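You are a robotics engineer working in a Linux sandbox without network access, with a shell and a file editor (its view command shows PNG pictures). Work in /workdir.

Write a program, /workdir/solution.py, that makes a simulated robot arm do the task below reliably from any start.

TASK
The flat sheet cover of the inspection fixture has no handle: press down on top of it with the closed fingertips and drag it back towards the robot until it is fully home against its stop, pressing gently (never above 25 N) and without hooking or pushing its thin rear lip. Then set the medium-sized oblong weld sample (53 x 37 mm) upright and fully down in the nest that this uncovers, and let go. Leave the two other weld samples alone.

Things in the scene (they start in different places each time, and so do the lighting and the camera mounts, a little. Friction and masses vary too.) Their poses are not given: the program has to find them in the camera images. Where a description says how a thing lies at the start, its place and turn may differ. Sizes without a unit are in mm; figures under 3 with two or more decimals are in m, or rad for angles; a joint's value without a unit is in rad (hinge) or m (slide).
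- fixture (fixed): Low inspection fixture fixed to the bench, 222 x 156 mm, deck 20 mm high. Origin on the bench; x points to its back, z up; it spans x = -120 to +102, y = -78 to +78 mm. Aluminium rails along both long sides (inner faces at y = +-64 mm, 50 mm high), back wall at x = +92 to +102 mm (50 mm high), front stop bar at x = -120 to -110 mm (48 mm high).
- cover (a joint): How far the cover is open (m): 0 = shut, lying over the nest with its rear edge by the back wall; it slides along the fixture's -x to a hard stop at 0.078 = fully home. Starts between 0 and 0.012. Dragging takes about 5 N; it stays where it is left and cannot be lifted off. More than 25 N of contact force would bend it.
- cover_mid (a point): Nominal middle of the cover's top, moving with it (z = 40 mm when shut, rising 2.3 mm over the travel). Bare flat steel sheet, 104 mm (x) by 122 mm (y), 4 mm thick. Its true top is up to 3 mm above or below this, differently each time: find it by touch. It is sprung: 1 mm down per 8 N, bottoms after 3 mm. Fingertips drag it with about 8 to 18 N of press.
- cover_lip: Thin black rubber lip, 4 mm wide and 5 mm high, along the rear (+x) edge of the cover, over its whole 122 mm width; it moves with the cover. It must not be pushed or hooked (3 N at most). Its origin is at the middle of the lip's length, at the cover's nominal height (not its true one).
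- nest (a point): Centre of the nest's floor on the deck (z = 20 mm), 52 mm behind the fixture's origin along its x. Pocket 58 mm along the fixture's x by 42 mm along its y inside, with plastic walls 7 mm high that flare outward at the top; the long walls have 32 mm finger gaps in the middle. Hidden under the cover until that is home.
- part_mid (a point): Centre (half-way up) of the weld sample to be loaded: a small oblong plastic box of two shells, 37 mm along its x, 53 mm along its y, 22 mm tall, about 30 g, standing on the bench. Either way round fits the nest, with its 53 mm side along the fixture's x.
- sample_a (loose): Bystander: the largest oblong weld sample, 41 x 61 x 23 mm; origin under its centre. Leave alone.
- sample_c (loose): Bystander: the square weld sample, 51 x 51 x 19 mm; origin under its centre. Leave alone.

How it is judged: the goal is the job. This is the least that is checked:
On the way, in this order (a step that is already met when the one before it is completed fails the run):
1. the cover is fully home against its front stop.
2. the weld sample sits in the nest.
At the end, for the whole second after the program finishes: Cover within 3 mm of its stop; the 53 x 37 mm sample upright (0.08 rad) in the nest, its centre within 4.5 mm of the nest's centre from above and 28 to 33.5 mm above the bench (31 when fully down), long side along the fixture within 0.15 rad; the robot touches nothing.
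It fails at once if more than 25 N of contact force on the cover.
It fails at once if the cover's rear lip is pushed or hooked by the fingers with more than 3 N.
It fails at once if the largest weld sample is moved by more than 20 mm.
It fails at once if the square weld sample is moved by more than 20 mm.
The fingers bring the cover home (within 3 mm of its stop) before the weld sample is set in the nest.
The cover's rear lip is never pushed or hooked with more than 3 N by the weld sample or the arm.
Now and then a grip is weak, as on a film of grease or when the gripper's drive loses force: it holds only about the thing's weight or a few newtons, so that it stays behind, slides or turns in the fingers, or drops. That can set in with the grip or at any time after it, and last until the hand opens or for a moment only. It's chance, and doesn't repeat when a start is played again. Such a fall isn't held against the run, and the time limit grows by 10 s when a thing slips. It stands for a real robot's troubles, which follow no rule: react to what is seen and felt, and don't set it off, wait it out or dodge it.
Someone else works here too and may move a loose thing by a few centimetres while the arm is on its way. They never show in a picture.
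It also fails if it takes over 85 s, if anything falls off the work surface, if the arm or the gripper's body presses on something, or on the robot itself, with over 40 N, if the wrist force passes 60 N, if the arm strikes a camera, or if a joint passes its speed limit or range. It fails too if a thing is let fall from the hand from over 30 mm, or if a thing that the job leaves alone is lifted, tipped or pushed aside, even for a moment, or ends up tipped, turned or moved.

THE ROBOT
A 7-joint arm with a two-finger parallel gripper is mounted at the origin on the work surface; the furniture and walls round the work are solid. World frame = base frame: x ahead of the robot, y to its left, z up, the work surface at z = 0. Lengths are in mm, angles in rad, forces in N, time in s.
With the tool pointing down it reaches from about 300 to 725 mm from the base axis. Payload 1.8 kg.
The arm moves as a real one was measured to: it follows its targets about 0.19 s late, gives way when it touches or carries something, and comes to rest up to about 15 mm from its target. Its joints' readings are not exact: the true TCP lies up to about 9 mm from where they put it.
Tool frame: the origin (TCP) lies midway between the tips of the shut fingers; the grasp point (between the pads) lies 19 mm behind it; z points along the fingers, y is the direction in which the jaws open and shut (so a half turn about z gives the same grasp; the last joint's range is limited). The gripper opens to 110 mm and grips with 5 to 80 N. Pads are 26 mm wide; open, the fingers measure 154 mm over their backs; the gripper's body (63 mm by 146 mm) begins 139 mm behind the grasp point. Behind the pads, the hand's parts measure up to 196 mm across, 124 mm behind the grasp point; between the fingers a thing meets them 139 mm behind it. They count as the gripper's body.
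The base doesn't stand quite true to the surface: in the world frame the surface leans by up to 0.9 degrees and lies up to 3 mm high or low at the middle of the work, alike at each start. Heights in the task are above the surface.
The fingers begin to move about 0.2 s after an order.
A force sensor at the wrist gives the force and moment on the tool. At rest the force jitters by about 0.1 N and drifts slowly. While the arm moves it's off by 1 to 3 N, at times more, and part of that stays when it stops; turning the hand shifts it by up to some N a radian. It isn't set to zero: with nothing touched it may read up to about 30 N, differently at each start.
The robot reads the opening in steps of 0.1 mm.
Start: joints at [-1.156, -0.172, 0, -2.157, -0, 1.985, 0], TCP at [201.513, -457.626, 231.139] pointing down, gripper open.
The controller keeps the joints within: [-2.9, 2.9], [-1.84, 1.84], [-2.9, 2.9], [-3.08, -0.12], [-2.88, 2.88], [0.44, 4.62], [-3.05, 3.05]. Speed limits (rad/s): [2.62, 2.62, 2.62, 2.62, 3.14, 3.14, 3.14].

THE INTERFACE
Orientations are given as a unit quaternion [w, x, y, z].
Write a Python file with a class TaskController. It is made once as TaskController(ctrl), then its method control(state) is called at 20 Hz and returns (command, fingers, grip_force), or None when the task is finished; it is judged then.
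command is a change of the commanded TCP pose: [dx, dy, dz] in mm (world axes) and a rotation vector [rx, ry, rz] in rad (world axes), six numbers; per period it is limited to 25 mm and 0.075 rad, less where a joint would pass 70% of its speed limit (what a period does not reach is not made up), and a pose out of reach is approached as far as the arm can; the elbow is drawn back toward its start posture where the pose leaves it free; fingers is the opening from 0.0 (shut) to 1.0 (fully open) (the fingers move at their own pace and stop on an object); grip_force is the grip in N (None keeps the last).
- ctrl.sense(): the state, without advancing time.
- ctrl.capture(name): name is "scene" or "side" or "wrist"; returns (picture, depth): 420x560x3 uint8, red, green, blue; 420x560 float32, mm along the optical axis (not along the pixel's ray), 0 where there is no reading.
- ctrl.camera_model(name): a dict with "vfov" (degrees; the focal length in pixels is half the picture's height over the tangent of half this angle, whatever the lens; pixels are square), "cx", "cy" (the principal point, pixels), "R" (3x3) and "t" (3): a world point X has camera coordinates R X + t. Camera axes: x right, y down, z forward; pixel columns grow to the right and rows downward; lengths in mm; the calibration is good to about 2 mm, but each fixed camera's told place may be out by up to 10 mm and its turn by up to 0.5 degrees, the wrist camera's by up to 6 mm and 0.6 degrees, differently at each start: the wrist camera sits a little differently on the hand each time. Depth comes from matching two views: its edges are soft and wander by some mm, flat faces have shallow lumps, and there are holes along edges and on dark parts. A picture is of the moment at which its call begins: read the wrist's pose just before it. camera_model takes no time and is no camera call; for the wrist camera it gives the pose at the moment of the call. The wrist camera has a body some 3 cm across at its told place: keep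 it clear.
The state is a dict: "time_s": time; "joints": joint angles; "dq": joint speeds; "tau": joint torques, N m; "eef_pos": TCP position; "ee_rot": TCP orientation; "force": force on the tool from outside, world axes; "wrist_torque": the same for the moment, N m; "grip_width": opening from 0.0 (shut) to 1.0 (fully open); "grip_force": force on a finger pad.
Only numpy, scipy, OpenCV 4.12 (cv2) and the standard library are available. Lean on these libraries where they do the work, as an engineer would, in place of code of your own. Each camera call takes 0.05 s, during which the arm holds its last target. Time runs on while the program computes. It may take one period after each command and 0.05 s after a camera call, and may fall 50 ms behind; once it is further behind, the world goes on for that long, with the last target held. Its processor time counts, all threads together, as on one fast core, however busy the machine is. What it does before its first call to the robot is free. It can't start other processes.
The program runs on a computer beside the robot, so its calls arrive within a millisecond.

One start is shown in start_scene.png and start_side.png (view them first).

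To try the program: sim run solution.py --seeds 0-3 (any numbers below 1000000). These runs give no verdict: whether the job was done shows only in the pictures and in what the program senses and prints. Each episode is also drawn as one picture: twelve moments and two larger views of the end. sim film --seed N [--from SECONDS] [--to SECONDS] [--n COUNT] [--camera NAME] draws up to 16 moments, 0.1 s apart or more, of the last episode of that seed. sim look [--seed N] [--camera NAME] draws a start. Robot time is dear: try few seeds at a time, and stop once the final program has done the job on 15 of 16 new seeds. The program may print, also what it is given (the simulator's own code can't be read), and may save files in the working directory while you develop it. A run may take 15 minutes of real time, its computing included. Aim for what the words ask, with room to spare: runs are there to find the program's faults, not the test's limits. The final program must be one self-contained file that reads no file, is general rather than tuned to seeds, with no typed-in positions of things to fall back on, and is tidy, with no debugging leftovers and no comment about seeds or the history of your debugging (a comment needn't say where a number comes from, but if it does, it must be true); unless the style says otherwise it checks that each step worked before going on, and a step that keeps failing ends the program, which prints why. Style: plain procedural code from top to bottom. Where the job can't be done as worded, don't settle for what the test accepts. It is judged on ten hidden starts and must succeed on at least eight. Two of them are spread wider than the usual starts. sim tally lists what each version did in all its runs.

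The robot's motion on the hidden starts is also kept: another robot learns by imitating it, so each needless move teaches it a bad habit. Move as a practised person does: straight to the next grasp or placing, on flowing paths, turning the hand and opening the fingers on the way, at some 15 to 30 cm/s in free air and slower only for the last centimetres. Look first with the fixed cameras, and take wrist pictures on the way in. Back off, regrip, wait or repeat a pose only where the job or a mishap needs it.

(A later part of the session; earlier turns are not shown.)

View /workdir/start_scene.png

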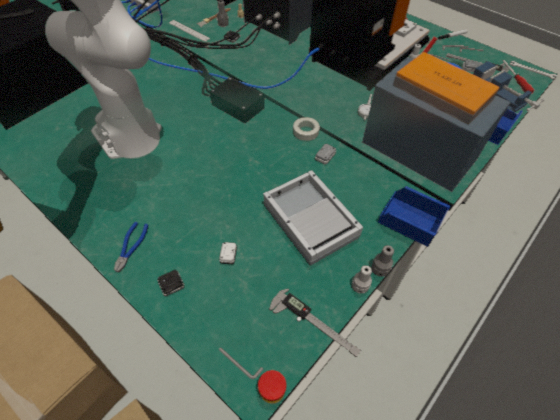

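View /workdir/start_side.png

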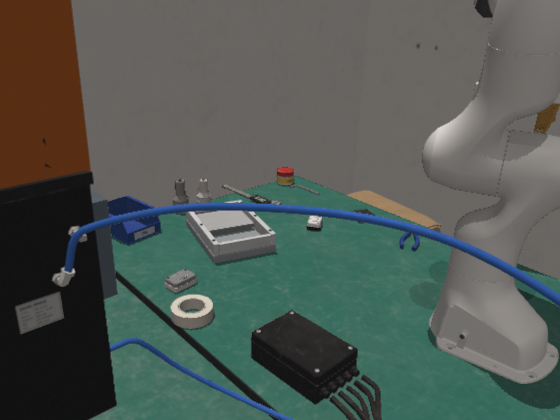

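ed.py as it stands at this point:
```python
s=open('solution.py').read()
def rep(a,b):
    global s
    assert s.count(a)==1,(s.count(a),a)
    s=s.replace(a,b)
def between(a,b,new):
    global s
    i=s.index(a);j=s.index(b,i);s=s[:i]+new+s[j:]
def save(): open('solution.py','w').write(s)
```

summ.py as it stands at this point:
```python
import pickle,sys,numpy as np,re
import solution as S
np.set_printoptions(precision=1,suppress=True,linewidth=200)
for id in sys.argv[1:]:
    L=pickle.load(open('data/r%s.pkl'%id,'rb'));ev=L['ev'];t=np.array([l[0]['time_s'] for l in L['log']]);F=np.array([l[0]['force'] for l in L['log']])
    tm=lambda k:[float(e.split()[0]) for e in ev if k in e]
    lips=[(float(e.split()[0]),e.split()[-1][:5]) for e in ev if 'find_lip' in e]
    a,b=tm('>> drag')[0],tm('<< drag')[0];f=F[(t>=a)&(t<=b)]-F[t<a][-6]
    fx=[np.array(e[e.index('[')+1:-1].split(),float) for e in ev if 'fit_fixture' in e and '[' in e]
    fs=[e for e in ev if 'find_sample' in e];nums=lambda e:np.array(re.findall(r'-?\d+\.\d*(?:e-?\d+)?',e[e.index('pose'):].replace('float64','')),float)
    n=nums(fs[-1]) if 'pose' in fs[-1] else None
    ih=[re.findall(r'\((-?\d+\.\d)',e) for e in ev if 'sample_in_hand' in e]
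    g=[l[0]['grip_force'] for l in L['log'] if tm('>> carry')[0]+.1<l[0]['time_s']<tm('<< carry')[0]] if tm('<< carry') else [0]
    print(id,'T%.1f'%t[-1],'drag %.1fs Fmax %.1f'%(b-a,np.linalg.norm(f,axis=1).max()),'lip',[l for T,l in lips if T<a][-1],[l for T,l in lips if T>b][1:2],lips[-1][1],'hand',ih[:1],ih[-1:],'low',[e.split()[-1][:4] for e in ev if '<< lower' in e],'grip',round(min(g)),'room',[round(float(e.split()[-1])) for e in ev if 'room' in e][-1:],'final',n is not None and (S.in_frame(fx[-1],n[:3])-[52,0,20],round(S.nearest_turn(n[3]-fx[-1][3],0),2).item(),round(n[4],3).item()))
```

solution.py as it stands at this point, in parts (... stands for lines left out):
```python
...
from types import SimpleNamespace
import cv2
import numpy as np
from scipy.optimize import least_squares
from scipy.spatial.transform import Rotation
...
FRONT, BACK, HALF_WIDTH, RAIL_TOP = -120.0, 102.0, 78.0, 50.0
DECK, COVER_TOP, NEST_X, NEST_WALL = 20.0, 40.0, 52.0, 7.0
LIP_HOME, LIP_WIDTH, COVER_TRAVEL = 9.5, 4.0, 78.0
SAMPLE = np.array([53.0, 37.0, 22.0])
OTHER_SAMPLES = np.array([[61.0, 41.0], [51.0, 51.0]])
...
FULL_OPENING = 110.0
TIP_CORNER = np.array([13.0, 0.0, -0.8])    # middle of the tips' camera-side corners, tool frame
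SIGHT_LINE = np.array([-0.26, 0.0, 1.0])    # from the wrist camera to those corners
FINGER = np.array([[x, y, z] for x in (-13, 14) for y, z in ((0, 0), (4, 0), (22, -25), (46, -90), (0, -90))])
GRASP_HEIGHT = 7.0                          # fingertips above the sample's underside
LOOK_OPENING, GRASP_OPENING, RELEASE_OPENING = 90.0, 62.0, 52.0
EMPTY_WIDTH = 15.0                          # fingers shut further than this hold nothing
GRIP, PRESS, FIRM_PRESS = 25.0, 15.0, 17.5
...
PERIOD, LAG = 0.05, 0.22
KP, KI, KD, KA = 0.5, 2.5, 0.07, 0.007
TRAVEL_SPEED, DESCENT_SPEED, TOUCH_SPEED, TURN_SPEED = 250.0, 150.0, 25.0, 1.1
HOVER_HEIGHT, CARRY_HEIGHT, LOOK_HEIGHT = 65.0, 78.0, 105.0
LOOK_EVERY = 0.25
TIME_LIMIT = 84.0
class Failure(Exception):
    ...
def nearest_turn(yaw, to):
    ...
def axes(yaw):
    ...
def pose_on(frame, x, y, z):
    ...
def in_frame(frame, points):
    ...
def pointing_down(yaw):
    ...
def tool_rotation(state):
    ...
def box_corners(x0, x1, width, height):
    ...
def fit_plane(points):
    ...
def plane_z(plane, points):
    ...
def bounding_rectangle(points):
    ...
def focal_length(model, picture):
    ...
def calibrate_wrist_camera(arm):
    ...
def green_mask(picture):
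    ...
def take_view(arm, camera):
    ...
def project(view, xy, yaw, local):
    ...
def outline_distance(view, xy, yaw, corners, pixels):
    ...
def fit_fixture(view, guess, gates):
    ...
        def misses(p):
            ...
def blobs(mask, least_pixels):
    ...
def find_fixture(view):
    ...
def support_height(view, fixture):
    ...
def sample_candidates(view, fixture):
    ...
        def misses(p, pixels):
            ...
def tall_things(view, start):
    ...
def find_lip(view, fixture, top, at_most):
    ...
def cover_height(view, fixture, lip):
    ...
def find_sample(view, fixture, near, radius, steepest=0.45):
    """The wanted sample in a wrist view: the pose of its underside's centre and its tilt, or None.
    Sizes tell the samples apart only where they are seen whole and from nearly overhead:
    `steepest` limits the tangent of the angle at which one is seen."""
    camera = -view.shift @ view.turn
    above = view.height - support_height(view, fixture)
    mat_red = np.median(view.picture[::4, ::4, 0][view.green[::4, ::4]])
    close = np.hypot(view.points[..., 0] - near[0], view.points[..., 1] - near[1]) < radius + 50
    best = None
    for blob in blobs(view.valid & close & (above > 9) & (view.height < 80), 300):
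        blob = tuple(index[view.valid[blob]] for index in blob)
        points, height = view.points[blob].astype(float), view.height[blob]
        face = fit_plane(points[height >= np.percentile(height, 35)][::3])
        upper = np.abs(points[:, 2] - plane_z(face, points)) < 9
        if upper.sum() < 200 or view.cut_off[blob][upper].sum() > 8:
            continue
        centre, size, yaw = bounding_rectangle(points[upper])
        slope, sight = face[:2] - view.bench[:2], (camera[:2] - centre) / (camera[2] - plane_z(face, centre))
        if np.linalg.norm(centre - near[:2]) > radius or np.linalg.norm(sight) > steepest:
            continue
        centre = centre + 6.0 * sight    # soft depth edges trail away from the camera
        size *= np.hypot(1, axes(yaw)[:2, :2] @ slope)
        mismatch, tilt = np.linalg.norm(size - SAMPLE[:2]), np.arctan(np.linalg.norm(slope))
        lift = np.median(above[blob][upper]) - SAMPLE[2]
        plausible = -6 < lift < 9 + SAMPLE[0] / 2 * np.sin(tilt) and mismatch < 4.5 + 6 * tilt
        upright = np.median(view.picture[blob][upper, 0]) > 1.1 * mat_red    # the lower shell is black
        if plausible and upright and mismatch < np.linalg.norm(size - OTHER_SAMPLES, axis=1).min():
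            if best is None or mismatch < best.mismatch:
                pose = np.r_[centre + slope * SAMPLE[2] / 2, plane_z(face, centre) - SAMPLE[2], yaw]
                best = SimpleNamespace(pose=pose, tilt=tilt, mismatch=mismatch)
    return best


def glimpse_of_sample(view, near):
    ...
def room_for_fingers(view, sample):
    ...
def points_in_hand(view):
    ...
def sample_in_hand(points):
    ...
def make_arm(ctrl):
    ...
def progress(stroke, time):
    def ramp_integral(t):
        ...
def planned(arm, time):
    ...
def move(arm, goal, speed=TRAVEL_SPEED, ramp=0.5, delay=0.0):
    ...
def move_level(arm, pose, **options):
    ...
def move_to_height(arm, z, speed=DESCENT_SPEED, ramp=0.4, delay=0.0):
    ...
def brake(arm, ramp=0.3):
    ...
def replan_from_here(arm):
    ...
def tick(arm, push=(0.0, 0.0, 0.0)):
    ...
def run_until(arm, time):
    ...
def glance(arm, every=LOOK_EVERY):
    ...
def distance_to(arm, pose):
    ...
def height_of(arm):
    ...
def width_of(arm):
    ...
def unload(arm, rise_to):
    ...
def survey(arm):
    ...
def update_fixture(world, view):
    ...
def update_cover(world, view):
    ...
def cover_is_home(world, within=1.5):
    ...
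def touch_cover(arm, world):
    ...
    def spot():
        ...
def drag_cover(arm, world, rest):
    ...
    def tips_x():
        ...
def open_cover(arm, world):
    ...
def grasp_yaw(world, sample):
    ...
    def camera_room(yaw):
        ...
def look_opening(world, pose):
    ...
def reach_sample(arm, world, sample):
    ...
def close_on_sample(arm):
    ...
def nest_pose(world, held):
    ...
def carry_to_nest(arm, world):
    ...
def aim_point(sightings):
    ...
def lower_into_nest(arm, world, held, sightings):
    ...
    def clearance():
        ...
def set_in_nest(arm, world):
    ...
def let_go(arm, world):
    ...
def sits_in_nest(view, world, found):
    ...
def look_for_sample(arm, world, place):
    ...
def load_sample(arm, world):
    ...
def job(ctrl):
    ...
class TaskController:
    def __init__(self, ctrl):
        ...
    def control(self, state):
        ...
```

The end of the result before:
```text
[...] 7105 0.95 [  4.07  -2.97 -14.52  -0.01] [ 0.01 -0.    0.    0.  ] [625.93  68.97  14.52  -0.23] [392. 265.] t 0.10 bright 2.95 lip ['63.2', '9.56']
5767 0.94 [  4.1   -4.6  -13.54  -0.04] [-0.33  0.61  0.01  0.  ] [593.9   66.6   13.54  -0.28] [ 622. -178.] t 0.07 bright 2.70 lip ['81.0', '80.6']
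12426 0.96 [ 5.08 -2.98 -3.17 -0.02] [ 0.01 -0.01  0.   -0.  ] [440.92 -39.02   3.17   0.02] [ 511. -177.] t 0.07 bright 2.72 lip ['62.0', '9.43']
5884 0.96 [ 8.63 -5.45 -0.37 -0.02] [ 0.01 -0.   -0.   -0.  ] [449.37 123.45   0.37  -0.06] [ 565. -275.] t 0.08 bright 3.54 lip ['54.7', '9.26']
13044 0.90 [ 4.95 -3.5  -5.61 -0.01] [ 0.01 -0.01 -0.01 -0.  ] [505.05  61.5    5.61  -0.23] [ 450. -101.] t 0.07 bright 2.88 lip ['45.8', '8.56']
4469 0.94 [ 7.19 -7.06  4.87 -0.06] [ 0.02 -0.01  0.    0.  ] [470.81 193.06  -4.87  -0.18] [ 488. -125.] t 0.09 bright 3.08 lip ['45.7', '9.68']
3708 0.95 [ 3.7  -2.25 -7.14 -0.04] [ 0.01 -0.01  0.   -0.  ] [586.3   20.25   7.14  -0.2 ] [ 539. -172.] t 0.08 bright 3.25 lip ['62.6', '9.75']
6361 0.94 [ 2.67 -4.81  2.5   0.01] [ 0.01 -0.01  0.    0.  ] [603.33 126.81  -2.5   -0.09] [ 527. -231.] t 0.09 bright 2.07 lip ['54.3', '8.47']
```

```bash
cd /workdir; sed -i 's/> 1.1 \* mat_red/> 1.3 * mat_red/' solution.py; awk 'length>120{print FILENAME": "FNR}' solution.py; wc -l solution.py; sed -n '1,45p;355,$p' solution.py
```

```text
897 solution.py
"""Drag the fixture's cover home with the fingertips, then load the medium weld sample into the nest.

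The job is the generator `job` at the bottom; each `yield` is one control period.
Units are mm, rad, N and s. A hand pose is [x, y, z, yaw] with the tool pointing down,
the fixture's pose is [x, y, z, yaw] of its origin.
"""
from types import SimpleNamespace

import cv2
import numpy as np
from scipy.optimize import least_squares
from scipy.spatial.transform import Rotation

cv2.setNumThreads(1)

# The fixture, in its own frame.
FRONT, BACK, HALF_WIDTH, RAIL_TOP = -120.0, 102.0, 78.0, 50.0
DECK, COVER_TOP, NEST_X, NEST_WALL = 20.0, 40.0, 52.0, 7.0
LIP_HOME, LIP_WIDTH, COVER_TRAVEL = 9.5, 4.0, 78.0
SAMPLE = np.array([53.0, 37.0, 22.0])
OTHER_SAMPLES = np.array([[61.0, 41.0], [51.0, 51.0]])

# The hand.
FULL_OPENING = 110.0
TIP_CORNER = np.array([13.0, 0.0, -0.8])    # middle of the tips' camera-side corners, tool frame
SIGHT_LINE = np.array([-0.26, 0.0, 1.0])    # from the wrist camera to those corners
FINGER = np.array([[x, y, z] for x in (-13, 14) for y, z in ((0, 0), (4, 0), (22, -25), (46, -90), (0, -90))])
GRASP_HEIGHT = 7.0                          # fingertips above the sample's underside
LOOK_OPENING, GRASP_OPENING, RELEASE_OPENING = 90.0, 62.0, 52.0
EMPTY_WIDTH = 15.0                          # fingers shut further than this hold nothing
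GRIP, PRESS, FIRM_PRESS = 25.0, 15.0, 17.5

# The motion.
PERIOD, LAG = 0.05, 0.22
KP, KI, KD, KA = 0.5, 2.5, 0.07, 0.007
TRAVEL_SPEED, DESCENT_SPEED, TOUCH_SPEED, TURN_SPEED = 250.0, 150.0, 25.0, 1.1
HOVER_HEIGHT, CARRY_HEIGHT, LOOK_HEIGHT = 65.0, 78.0, 105.0
LOOK_EVERY = 0.25
TIME_LIMIT = 84.0


class Failure(Exception):
    """A step that cannot be completed; its message is printed and the program ends."""



def glimpse_of_sample(view, near):
    """The middle of what shows of a sample-high thing close to a place, or None."""
    points = view.points[view.valid & ~view.green & (np.abs(view.height - SAMPLE[2]) < 1.5)]
    points = points[np.linalg.norm(points[:, :2] - near[:2], axis=1) < 60]
    return np.median(points[:, :2], axis=0) if len(points) > 200 else None


def room_for_fingers(view, sample):
    """The widest opening at which the fingers come down beside the sample without touching anything."""
    local = in_frame(sample, view.points[::2, ::2][view.valid[::2, ::2]])
    local = local[(np.abs(local[:, 0]) < 18) & (np.abs(local[:, 1]) > SAMPLE[1] / 2 + 4) & (local[:, 2] < 70)]
    local = local[local[:, 2] > GRASP_HEIGHT + 2]
    finger_thickness = 4.0 + 0.48 * (local[:, 2] - GRASP_HEIGHT)
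    room = np.sort(np.abs(local[:, 1]) - finger_thickness)
    return 2 * room[5] if len(room) > 5 else FULL_OPENING


def points_in_hand(view):
    """Tool-frame points of whatever is between the fingers; the hand must be clear of all else."""
    turn = view.tool.inv().as_matrix()
    local = cv2.transform(view.points, np.c_[turn, -turn @ view.tcp])
    between = (np.abs(local[..., 0]) < 55) & (np.abs(local[..., 1]) < 11) & (np.abs(local[..., 2] + 20) < 28)
    return local[view.valid & between].astype(float)


def sample_in_hand(points):
    """How the sample lies in the hand: its underside's offset along tool x and how far its lowest
    edge hangs below the fingertips. None if the points do not look like its top."""
    face = fit_plane(points[::2])
    top = points[np.abs(points[:, 2] - plane_z(face, points)) < 4]
    ends = np.percentile(top[:, 0], [1, 99])
    pitch, middle = np.arctan(face[0]), ends.mean()
    if not SAMPLE[0] - 12 < (ends[1] - ends[0]) / np.cos(pitch) < SAMPLE[0] + 3:
        return None
    hang = face[0] * middle + face[2] + SAMPLE[2] * np.cos(pitch) + SAMPLE[0] / 2 * abs(np.sin(pitch))
    return SimpleNamespace(offset=middle - SAMPLE[2] * np.sin(pitch), hang=hang)


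# ---------------------------------------------------------------- motion
# The planned path is a sum of smooth strokes, so that a stroke begun before the last one ends
# rounds the corner. A PID loop keeps the soft, sticky arm on that path.

def make_arm(ctrl):
    state = ctrl.sense()
    tool_x = tool_rotation(state).apply([1.0, 0.0, 0.0])
    pose = np.r_[state["eef_pos"], np.arctan2(tool_x[1], tool_x[0])]
    return SimpleNamespace(
        ctrl=ctrl, state=state, time=state["time_s"], velocity=np.zeros(3), camera_error=np.zeros(3),
        base=pose, goal=pose.copy(), strokes=[], sent=pose.copy(), target=pose[:3].copy(), unsent=np.zeros(6),
        feedback=np.ones(6), error=np.zeros(6), pd=np.zeros(6), opening=FULL_OPENING, looked=-np.inf)


def progress(stroke, time):
    def ramp_integral(t):
        u = min(max(t / stroke.ramp, 0.0), 1.0)
        return stroke.ramp * (u ** 3 - u ** 4 / 2) + max(t - stroke.ramp, 0.0)

    return (ramp_integral(time - stroke.start) - ramp_integral(time - stroke.start - stroke.span)) / stroke.span


def planned(arm, time):
    return arm.base + sum(stroke.delta * progress(stroke, time) for stroke in arm.strokes)


def move(arm, goal, speed=TRAVEL_SPEED, ramp=0.5, delay=0.0):
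    """Add a stroke from the present goal to a new one; returns the time at which it ends."""
    delta = goal - arm.goal
    span = max(np.linalg.norm(delta[:3]) / speed, abs(delta[3]) / TURN_SPEED, 0.1)
    start = arm.ctrl.sense()["time_s"] + delay
    arm.strokes.append(SimpleNamespace(delta=delta, start=start, span=span, ramp=ramp))
    arm.goal = np.array(goal, float)
    return start + span + ramp


def move_level(arm, pose, **options):
    return move(arm, np.r_[pose[:2], arm.goal[2], pose[3]], **options)


def move_to_height(arm, z, speed=DESCENT_SPEED, ramp=0.4, delay=0.0):
    return move(arm, np.r_[arm.goal[:2], z, arm.goal[3]], speed, ramp, delay)


def brake(arm, ramp=0.3):
    """Drop what is left of the planned path and slow to a stop."""
    now = arm.time
    here, velocity = planned(arm, now), (planned(arm, now) - planned(arm, now - 0.01)) / 0.01
    stroke = SimpleNamespace(delta=velocity, start=now - 1.0, span=1.0, ramp=ramp)
    arm.base, arm.strokes = here - velocity * progress(stroke, now), [stroke]
    arm.goal, arm.error, arm.pd = arm.base + velocity, None, None


def replan_from_here(arm):
    """Make the hand's present place the start of the planned path."""
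    arm.base = np.r_[arm.state["eef_pos"], arm.sent[3]]
    arm.goal, arm.sent, arm.strokes, arm.error, arm.pd = arm.base.copy(), arm.base.copy(), [], None, None


def tick(arm, push=(0.0, 0.0, 0.0)):
    """One control period along the planned path; `push` shifts the arm's target on top of that."""
    state = arm.ctrl.sense()
    now = state["time_s"]
    if now > TIME_LIMIT:
        raise Failure("out of time")
    elapsed = max(now - arm.time, PERIOD)
    due = planned(arm, now - LAG)
    error = np.r_[due[:3] - state["eef_pos"], (pointing_down(due[3]) * tool_rotation(state).inv()).as_rotvec()]
    pd = KP * error + (0.0 if arm.error is None else KD * (error - arm.error) / elapsed)
    speed = np.linalg.norm(planned(arm, now)[:3] - due[:3]) / LAG
    # Small errors are integrated faster, to get through the joints' friction.
    boosted = error + np.r_[1.5 * np.clip(error[:2], -1.2, 1.2), 0.0, 0.0, 0.0, 0.0]
    integral = KI * boosted * min(elapsed, 2 * PERIOD) / (1 + (speed / 120) ** 2)
    command = arm.feedback * (integral + (0.0 if arm.pd is None else pd - arm.pd))

    before, ahead, after = (planned(arm, now + k * PERIOD) for k in (0, 1, 2))
    ahead[:3] += KA * (before - 2 * ahead + after)[:3] / PERIOD ** 2
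    command += np.r_[ahead[:3] - arm.sent[:3] + push, 0.0, 0.0, ahead[3] - arm.sent[3]] + arm.unsent
    allowed = command / max(1.0, np.linalg.norm(command[:3]) / 24.5, np.linalg.norm(command[3:]) / 0.074)
    arm.sent, arm.unsent, arm.error, arm.pd, arm.time = ahead, command - allowed, error, pd, now
    arm.target += allowed[:3]
    yield allowed, arm.opening / FULL_OPENING, GRIP
    arm.state = arm.ctrl.sense()
    arm.velocity = (arm.state["eef_pos"] - state["eef_pos"]) / max(arm.state["time_s"] - now, PERIOD)


def run_until(arm, time):
    while arm.state["time_s"] < time:
        yield from tick(arm)


def glance(arm, every=LOOK_EVERY):
    """A wrist view if it is time for the next one, else None."""
    if arm.state["time_s"] < arm.looked + every - 0.01:
        return None
    arm.looked = arm.state["time_s"]
    return take_view(arm, "wrist")


def distance_to(arm, pose):
    """Level distance from a pose, a turn counting as the way that a sample's end has to go."""
    turn = (pointing_down(pose[3]) * tool_rotation(arm.state).inv()).as_rotvec()[2]
    return np.linalg.norm(np.r_[arm.state["eef_pos"][:2] - pose[:2], turn * SAMPLE[0] / 2])


def height_of(arm):
    return arm.state["eef_pos"][2]


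def width_of(arm):
    return arm.state["grip_width"] * FULL_OPENING


def unload(arm, rise_to):
    """Take the spring load off the arm while it starts to rise; returns the time the rise ends."""
    load = arm.target - arm.state["eef_pos"]
    replan_from_here(arm)
    arm.feedback[:] = 0
    steps = int(np.clip(np.linalg.norm(load) / 6, 3, 8))
    end = move_to_height(arm, rise_to, delay=(steps - 3) * PERIOD)
    for _ in range(steps):
        yield from tick(arm, -load / steps)
    yield from run_until(arm, arm.time + LAG)
    arm.feedback[:] = 1
    return end


# ---------------------------------------------------------------- the job's steps

def survey(arm):
    """Find the fixture and the samples with the scene camera, and calibrate the wrist camera."""
    for _ in range(3):
        view = take_view(arm, "scene")
        fixture = find_fixture(view)
        candidates = [] if fixture is None else sample_candidates(view, fixture)
        camera_error = calibrate_wrist_camera(arm)
        if candidates and camera_error is not None:
            arm.camera_error = camera_error
            return SimpleNamespace(fixture=fixture, bench=view.bench, fixture_seen=False,
                                   lip=LIP_HOME + COVER_TRAVEL - 6, cover_top=COVER_TOP,
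                                   candidates=candidates, tall=tall_things(view, arm.state["eef_pos"]))
    raise Failure("the cameras do not show the fixture, the samples and the fingertips")


def update_fixture(world, view):
    """Refit the fixture's pose to a wrist view; True if that worked."""
    fixture = fit_fixture(view, world.fixture, (8, 2) if world.fixture_seen else (25, 7, 2))
    if fixture is not None:
        world.fixture, world.bench, world.fixture_seen = fixture, view.bench, True
    return fixture is not None


def update_cover(world, view):
    """Refit the fixture, the cover's height and its lip to a wrist view; True if all were seen."""
    lip = find_lip(view, world.fixture, world.cover_top, world.lip + 12) if update_fixture(world, view) else None
    top = None if lip is None else cover_height(view, world.fixture, lip)
    lip = None if top is None else find_lip(view, world.fixture, top, lip + 4)
    if lip is not None:
        world.lip, world.cover_top = lip, top
    return lip is not None


def cover_is_home(world, within=1.5):
    return world.lip < LIP_HOME + within


def touch_cover(arm, world):
    """Bring the shut fingertips down on the middle of the cover; returns the force read just before."""
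    def spot():
        return pose_on(world.fixture, world.lip - 46, 0, 0)

    arm.opening = 0.0
    arrival = move(arm, spot() + [0, 0, LOOK_HEIGHT, 0])
    top, descending = None, False
    while not descending or height_of(arm) > top + 30:
        view = glance(arm) if distance_to(arm, spot()) < 130 else None
        if view is not None and update_cover(world, view):
            top = plane_z(view.bench, spot()) + world.cover_top
            move_level(arm, spot(), ramp=0.35)
        if not descending and top is not None and arm.time > arrival - 0.4:
            slowing = move_to_height(arm, top + 12) - 0.3
            move_to_height(arm, top - 12, TOUCH_SPEED, 0.2, slowing - arm.time)
            descending = True
        if arm.time > arrival + 4:
            raise Failure("the wrist camera does not find the cover")
        yield from tick(arm)

    readings = []
    while height_of(arm) > top + 5:
        readings.append(arm.state["force"])
        if arm.state["force"][2] > readings[0][2] + 8 or arm.time > arrival + 6:
            raise Failure("the fingers were stopped above the cover")
        yield from tick(arm)
    rest = np.median(readings[-5:], axis=0)
    while arm.state["force"][2] - rest[2] < 2.5:
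        if height_of(arm) < top - 8 or arm.time > arrival + 8:
            raise Failure("the fingers do not feel the cover")
        yield from tick(arm)
    # The touch shows how far off the camera's distances are, along its line of sight to the tips.
    too_high = top - 0.4 - height_of(arm)
    if abs(too_high) < 4:
        arm.camera_error = arm.camera_error - too_high * SIGHT_LINE
    return rest


def drag_cover(arm, world, rest):
    """Press on the cover and pull it to its stop, steering the arm's target by the wrist force
    and watching the lip. True once the lip is seen to be home."""
    def tips_x():
        return in_frame(world.fixture, arm.state["eef_pos"])[0]

    frame = axes(world.fixture[3])
    replan_from_here(arm)
    arm.feedback[:] = 0
    first_gap = gap = world.lip - tips_x()
    speed, press, arm.looked, deadline = 0.0, PRESS, arm.time + 0.8, arm.time + 8
    while arm.time < deadline and gap < first_gap + 30:
        pull, sideways, pressed = frame @ (arm.state["force"] - rest)
        left = tips_x() + gap - LIP_HOME
        # At the stop the pull rises until the fingertips slide on.
        at_stop = left < -3 or np.hypot(pull, pressed) > 21.5
        view = glance(arm, 0.0 if at_stop else 0.6) if at_stop or left > 12 else None
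        if view is not None and update_cover(world, view):
            gap = world.lip - in_frame(world.fixture, view.tcp)[0]
            if at_stop and cover_is_home(world):
                return True
            if gap > first_gap + 6:
                press = FIRM_PRESS
        elif at_stop:
            break
        wanted = np.clip(3.0 * (left - 8), 30.0, 85.0) if speed > 0 or pressed > 0.6 * press else 0.0
        speed = 0.0 if at_stop else speed + np.clip(wanted - speed, -15.0, 15.0)
        step = speed * PERIOD * (1 if view is None else 2)
        yield from tick(arm, [-step, 0.15 * sideways, np.clip(0.25 * (pressed - press), -2.2, 3.0)] @ frame)
    return False


def open_cover(arm, world):
    """Drag the cover home and see that it is; returns with the hand on its way up."""
    for _ in range(4):
        rest = yield from touch_cover(arm, world)
        home = yield from drag_cover(arm, world, rest)
        risen = yield from unload(arm, world.fixture[2] + LOOK_HEIGHT)
        if not home:
            yield from run_until(arm, risen)
            world.lip = LIP_HOME + COVER_TRAVEL
            home = update_cover(world, take_view(arm, "wrist")) and cover_is_home(world)
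        if home:
            return
        print("the cover is not home yet")
    raise Failure("the cover does not come home")


def grasp_yaw(world, sample):
    """The grasp that needs less turning, unless it brings the wrist camera close to something tall."""
    def camera_room(yaw):
        camera = sample[:2] + 70.0 * axes(yaw)[0, :2]
        return np.linalg.norm(world.tall[:, :2] - camera, axis=1).min(initial=np.inf)

    yaw = nearest_turn(sample[3], world.fixture[3])
    other = yaw - np.copysign(np.pi, yaw - world.fixture[3])
    reachable = abs(other - np.arctan2(sample[1], sample[0])) < 2.7
    return other if reachable and camera_room(yaw) < min(50.0, camera_room(other)) else yaw


def look_opening(world, pose):
    """An opening wide enough to see past the fingers, but not so wide as to meet something tall."""
    local = in_frame(pose, world.tall)
    room = np.abs(local[np.abs(local[:, 0]) < 60, 1]).min(initial=np.inf)
    return np.clip(2 * (room - FINGER[:, 1].max() - 20), GRASP_OPENING, LOOK_OPENING)


def reach_sample(arm, world, sample):
    """Bring the open fingers down around the sample, following it with the wrist camera.
    Returns its pose and whether the fingers got there; the pose is None if it is not to be seen."""
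    sample = np.r_[sample[:3], grasp_yaw(world, sample)]
    arm.opening = look_opening(world, sample)
    arrival = move_level(arm, sample)
    lowered = move_to_height(arm, sample[2] + HOVER_HEIGHT, 90.0, delay=max(arrival - arm.time - 0.7, 0.0))
    seen_at, closing_in, rest = -np.inf, False, None
    while not closing_in or height_of(arm) > sample[2] + GRASP_HEIGHT + 1.5:
        clear_view = distance_to(arm, sample) < 110 and height_of(arm) > sample[2] + SAMPLE[2] + 4
        view = glance(arm) if clear_view else None
        found = None if view is None else find_sample(view, world.fixture, sample, 80)
        if found is not None:
            pose = np.r_[found.pose[:3], nearest_turn(found.pose[3], sample[3])]
            if closing_in and np.linalg.norm((pose - sample) * [1, 1, 0, SAMPLE[0] / 2]) > 7:
                brake(arm, 0.15)
                lowered, closing_in = move_to_height(arm, pose[2] + 45), False
            sample, seen_at = pose, arm.time
            arrival = max(arrival, move_level(arm, sample, ramp=0.4))
            arm.opening = np.clip(room_for_fingers(view, sample) - 4, SAMPLE[1] + 8, GRASP_OPENING)
        elif view is not None and np.isinf(seen_at) and distance_to(arm, sample) < 35:
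            # A sample that has been moved may be half hidden by a finger.
            glimpse = glimpse_of_sample(view, sample)
            if glimpse is not None and np.linalg.norm(glimpse - sample[:2]) > 15:
                sample = np.r_[glimpse, sample[2:]]
                arrival = max(arrival, move_level(arm, sample, ramp=0.4))
        lined_up = distance_to(arm, sample) < max((arm.opening - SAMPLE[1]) / 2 - 2, 3.0)
        in_sight = arm.time < seen_at + 0.6
        if in_sight and lined_up and not closing_in and arm.time > lowered - 0.4:
            lowered, closing_in = move_to_height(arm, sample[2] + GRASP_HEIGHT, 70.0), True
            rest = arm.state["force"][2]
        if not (in_sight or closing_in) and arm.time > max(arrival, lowered) + 0.5:
            return None, False
        if closing_in and arm.state["force"][2] > rest + 6 or arm.time > lowered + 5:
            return sample, False
        yield from tick(arm)
    return sample, True


def close_on_sample(arm):
    """Shut the fingers; True if they stop on something as wide as the sample, less the pads' give."""
    arm.opening, deadline = 0.0, arm.time + 1.5
    while arm.time < deadline:
        before = width_of(arm)
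        yield from tick(arm)
        if width_of(arm) < SAMPLE[1] + 4 and before - width_of(arm) < 0.3:
            break
    return SAMPLE[1] - 6 < width_of(arm) < SAMPLE[1] + 0.5


def nest_pose(world, held):
    """The hand pose that stands the held sample on the nest's floor."""
    pose = pose_on(world.fixture, NEST_X - held.offset, 0, 0)
    pose[2] = plane_z(world.bench, pose) + DECK + held.hang
    return pose


def carry_to_nest(arm, world):
    """Lift the sample and bring it over the nest, watching how it lies in the fingers.
    Returns that, or None if it is lost on the way."""
    held = SimpleNamespace(offset=0.0, hang=GRASP_HEIGHT)
    risen = move_to_height(arm, max(world.fixture[2] + CARRY_HEIGHT, height_of(arm) + 20))
    arrival = move_level(arm, nest_pose(world, held), delay=0.35)
    nest_seen = False
    while not (nest_seen and distance_to(arm, nest_pose(world, held)) < 20 and arm.time > risen - 0.2):
        view = glance(arm) if height_of(arm) > world.fixture[2] + RAIL_TOP + 14 else None
        if view is not None:
            points = points_in_hand(view)
            if len(points) < 100:
                return None
            held = sample_in_hand(points) or held
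            safe = world.fixture[2] + RAIL_TOP + 12 + held.hang
            if arm.goal[2] < safe:
                move_to_height(arm, safe + 5)
            if distance_to(arm, nest_pose(world, held)) < 100 and update_fixture(world, view):
                nest_seen = True
                move_level(arm, nest_pose(world, held), ramp=0.4)
        if width_of(arm) < EMPTY_WIDTH:
            return None
        if arm.time > arrival + 4:
            raise Failure("the wrist camera does not find the nest")
        yield from tick(arm)
    return held


def aim_point(sightings):
    """Where the nest will seem to be at the bottom of the descent. The error in the arm's readings
    changes with height, so the (clearance, pose) sightings are extrapolated to no clearance."""
    clearances, poses = (np.array(column) for column in zip(*sightings))
    if np.ptp(clearances) < 12:
        return poses[-1]
    drift = np.clip(np.polyfit(clearances, poses[:, :2], 1)[0], -0.05, 0.05)
    return np.r_[poses[-1, :2] - drift * clearances[-1], poses[-1, 2:]]


def lower_into_nest(arm, world, held, sightings):
    """Lower the sample until it stands on something, looking at the fixture all the way down.
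    Returns its height above the nest's floor, or None if it is lost on the way."""
    def clearance():
        return height_of(arm) - nest_pose(world, held)[2]

    # One unbroken stroke: with the joints kept moving, their friction does not pull the hand aside.
    floor = nest_pose(world, held)[2]
    slowing = move_to_height(arm, floor + NEST_WALL + 4, 45.0, 0.7) - 0.7
    end = move_to_height(arm, floor - 14, TOUCH_SPEED, 0.7, slowing - arm.time)
    rest = arm.state["force"][2]
    while clearance() > -3.5 and arm.time < end + 1:
        view = glance(arm, 0.2) if clearance() > NEST_WALL + 3 else None
        if view is not None and update_fixture(world, view):
            sightings.append((clearance(), nest_pose(world, held)))
            move_level(arm, aim_point(sightings), ramp=0.2)
        if width_of(arm) < EMPTY_WIDTH:
            return None
        pressed = arm.state["force"][2] - rest
        if pressed > 6.0 or pressed > 2.5 and arm.velocity[2] > -8:
            break
        if clearance() > NEST_WALL + 1 and pressed < 2:
            rest += 0.3 * pressed
        yield from tick(arm)
    return clearance()


def set_in_nest(arm, world):
    """Carry the sample over and stand it in the nest. False if it is lost on the way."""
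    held, sightings = (yield from carry_to_nest(arm, world)), []
    for tries_left in (2, 1, 0):
        left = None if held is None else (yield from lower_into_nest(arm, world, held, sightings))
        if left is None or left < 1.5 or not tries_left:
            return left is not None
        print(f"the sample stands {left:.1f} mm too high: lifting it to line it up again")
        risen = yield from unload(arm, height_of(arm) + 25)
        yield from run_until(arm, risen - 0.2)


def let_go(arm, world):
    """Open the fingers and rise until the whole nest is in view."""
    replan_from_here(arm)
    arm.feedback[:] = 0
    arm.opening, deadline = RELEASE_OPENING, arm.time + 1.0
    while width_of(arm) < SAMPLE[1] + 6 and arm.time < deadline:
        yield from tick(arm, [0.0, 0.0, 0.2 * (height_of(arm) - arm.target[2])])
    risen = yield from unload(arm, world.fixture[2] + LOOK_HEIGHT - 15)
    yield from run_until(arm, risen)


def sits_in_nest(view, world, found):
    x, y, _ = in_frame(world.fixture, found.pose)
    underside = found.pose[2] - plane_z(view.bench, found.pose)
    turn = nearest_turn(found.pose[3] - world.fixture[3], 0.0)
    return np.hypot(x - NEST_X, y) < 4.2 and -1.5 < underside - DECK < 2.4 and found.tilt < 0.035 and abs(turn) < 0.13


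def look_for_sample(arm, world, place):
    """After a mishap: rise over a place with the fingers open and look for the sample around it."""
    place = np.r_[place[:3], arm.goal[3]]
    arm.opening = look_opening(world, place)
    for height, step_back in ((LOOK_HEIGHT, 0.0), (2 * LOOK_HEIGHT, 60.0)):
        rise = move_to_height(arm, max(world.fixture[2] + height, arm.goal[2]))
        low = height_of(arm) < world.fixture[2] + RAIL_TOP + 15
        over = move_level(arm, pose_on(place, -step_back, 0, 0), delay=0.4 if low else 0.0)
        yield from run_until(arm, max(rise, over))
        view = take_view(arm, "wrist")
        if np.linalg.norm(view.tcp[:2] - world.fixture[:2]) < 150:
            update_cover(world, view)
        found = find_sample(view, world.fixture, place, 2 * height, 0.7)
        if found is not None:
            return view, found
    return view, None


def load_sample(arm, world):
    """Pick up the sample and set it in the nest, picking it up again where a try goes wrong."""
    sample = world.candidates.pop(0)
    for _ in range(6):
        place, reached = yield from reach_sample(arm, world, sample)
        if place is not None:
            world.candidates = []
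        if place is None:
            print("the sample is not where it was")
            place = sample
        elif not reached:
            print("the fingers did not get down around the sample")
            brake(arm, 0.1)
            yield from run_until(arm, move_to_height(arm, world.fixture[2] + CARRY_HEIGHT) - 0.3)
        elif not (yield from close_on_sample(arm)):
            print(f"bad grasp: the fingers stopped at {width_of(arm):.1f} mm")
            yield from let_go(arm, world)
        elif not (yield from set_in_nest(arm, world)):
            print("the sample slipped out of the fingers")
            place = arm.state["eef_pos"]
            brake(arm)
        else:
            yield from let_go(arm, world)
            view, place = take_view(arm, "wrist"), pose_on(world.fixture, NEST_X, 0, DECK)
            update_cover(world, view)
            found = find_sample(view, world.fixture, place, 60)
            if found is not None and sits_in_nest(view, world, found):
                return
            print("the sample is not seated in the nest")
            if found is not None:
                sample = found.pose
                continue
        view, found = yield from look_for_sample(arm, world, place)
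        if found is None and not world.candidates:
            raise Failure("the sample is not to be seen standing upright")
        if found is not None and sits_in_nest(view, world, found):
            return
        sample = world.candidates.pop(0) if found is None else found.pose
    raise Failure("the sample could not be set in the nest")


def job(ctrl):
    arm = make_arm(ctrl)
    try:
        world = survey(arm)
        yield from open_cover(arm, world)
        yield from load_sample(arm, world)
        if not cover_is_home(world, 3.0):
            print("the cover has moved off its stop")
            yield from open_cover(arm, world)
            yield from run_until(arm, arm.time + 0.8)
        print("done: the cover is home and the sample sits in the nest")
    except Failure as failure:
        print(f"stopped: {failure}")


class TaskController:
    def __init__(self, ctrl):
        self.steps = job(ctrl)

    def control(self, state):
        return next(self.steps, None)
```

```bash
cd /workdir; python3 - <<'E'
from ed import *
between('def set_in_nest','def let_go','''def set_in_nest(arm, world):
    """Carry the sample over and stand it in the nest. False if it is lost on the way."""
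    for tries_left in (2, 1, 0):
        held = yield from carry_to_nest(arm, world)
        left = None if held is None else (yield from lower_into_nest(arm, world, held))
        if left is None or left < 1.5 or not tries_left:
            return left is not None
        print(f"the sample stands {left:.1f} mm too high: lifting it to line it up again")
        yield from unload(arm, world.fixture[2] + CARRY_HEIGHT)


''')
rep('def lower_into_nest(arm, world, held, sightings):','def lower_into_nest(arm, world, held):')
rep('''    rest = arm.state["force"][2]
    while clearance()''','''    rest, sightings = arm.state["force"][2], []
    while clearance()''')
rep('max(world.fixture[2] + CARRY_HEIGHT, height_of(arm) + 20))','max(world.fixture[2] + CARRY_HEIGHT, height_of(arm) + 15))')
rep('''# The fixture, in its own frame.
''','''# The fixture, in its own frame, and the samples.
''')
rep('''KP, KI, KD, KA = 0.5, 2.5, 0.07, 0.007''','''KP, KI, KD, KA = 0.5, 2.5, 0.07, 0.007      # PID gains and acceleration feed-forward''')
save()
E
cat > miss_tail.py <<'E'

_n=[0];_ap=aim_point;_li=lower_into_nest
def aim_point(s): return _ap(s)+(np.array([0,4.,0,0]) if _n[0]==1 else 0)
def lower_into_nest(*a):
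    _n[0]+=1
    return (yield from _li(*a))
E
cat solution.py dbg_tail.py miss_tail.py > dev_miss.py; sim run dev_miss.py --seeds 1 | grep -v drawn; python3 summ.py 1695; sim run solution.py --seeds 100-107 | sed 's/(forces smoothed.*limit)//' | tee f1.txt
```

```text
seed 1: ran (24.22 s, 0.07 s of it while the program computed)
  peaks (forces smoothed over 0.04 s; joint_speed as a share of its limit): {'wrist_N': 16.36, 'joint_speed': 0.2}
  printed:
    the sample slipped out of the fingers
    the sample slipped out of the fingers
    done: the cover is home and the sample sits in the nest
    ID 1695
1 run
1695 T22.8 drag 2.2s Fmax 17.2 lip 85.62 ['10.56'] 10.56 hand [['-0.6', '6.5']] [['-0.5', '6.5']] low ['0.07'] grip 0 room [132] final (array([2.3, 2.4, 0.8]), 0.01, 0.003)
seed 100: ran (17.46 s, 0.11 s of it while the program computed)
  peaks : {'wrist_N': 17.13, 'joint_speed': 0.21}
  printed:
    done: the cover is home and the sample sits in the nest
seed 101: ran (16.95 s)
  peaks : {'wrist_N': 16.73, 'joint_speed': 0.21}
  printed:
    done: the cover is home and the sample sits in the nest
seed 102: ran (20.45 s, 0.05 s of it while the program computed)
  peaks : {'wrist_N': 16.19, 'joint_speed': 0.2}; upsets: ['sample_b was moved 26 mm at 1.7 s']
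  printed:
    the sample slipped out of the fingers
    done: the cover is home and the sample sits in the nest
seed 103: ran (16.05 s, 0.05 s of it while the program computed)
  peaks : {'wrist_N': 16.21, 'joint_speed': 0.53}; upsets: ['sample_b was moved 18 mm at 1.1 s']
  printed:
    done: the cover is home and the sample sits in the nest
seed 104: ran (16.82 s, 0.07 s of it while the program computed)
  peaks : {'wrist_N': 16.41, 'joint_speed': 0.31}
  printed:
    done: the cover is home and the sample sits in the nest
seed 105: ran (18.1 s, 0.05 s of it while the program computed)
  peaks : {'wrist_N': 16.78, 'joint_speed': 0.26}; upsets: ['sample_b was moved 29 mm at 8.3 s']
  printed:
    done: the cover is home and the sample sits in the nest
seed 106: ran (16.55 s, 0.05 s of it while the program computed)
  peaks : {'wrist_N': 16.58, 'joint_speed': 0.47}
  printed:
    done: the cover is home and the sample sits in the nest
seed 107: ran (18.25 s, 0.05 s of it while the program computed)
  peaks : {'wrist_N': 16.31, 'joint_speed': 0.49}
  printed:
    done: the cover is home and the sample sits in the nest
seed 100 drawn, picture: /workdir/pics/film_62_100.png
seed 101 drawn, picture: /workdir/pics/film_62_101.png
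seed 102 drawn, picture: /workdir/pics/film_62_102.png
seed 103 drawn, picture: /workdir/pics/film_62_103.png
seed 104 drawn, picture: /workdir/pics/film_62_104.png
seed 105 drawn, picture: /workdir/pics/film_62_105.png
seed 106 drawn, picture: /workdir/pics/film_62_106.png
seed 107 drawn, picture: /workdir/pics/film_62_107.png
8 run
```

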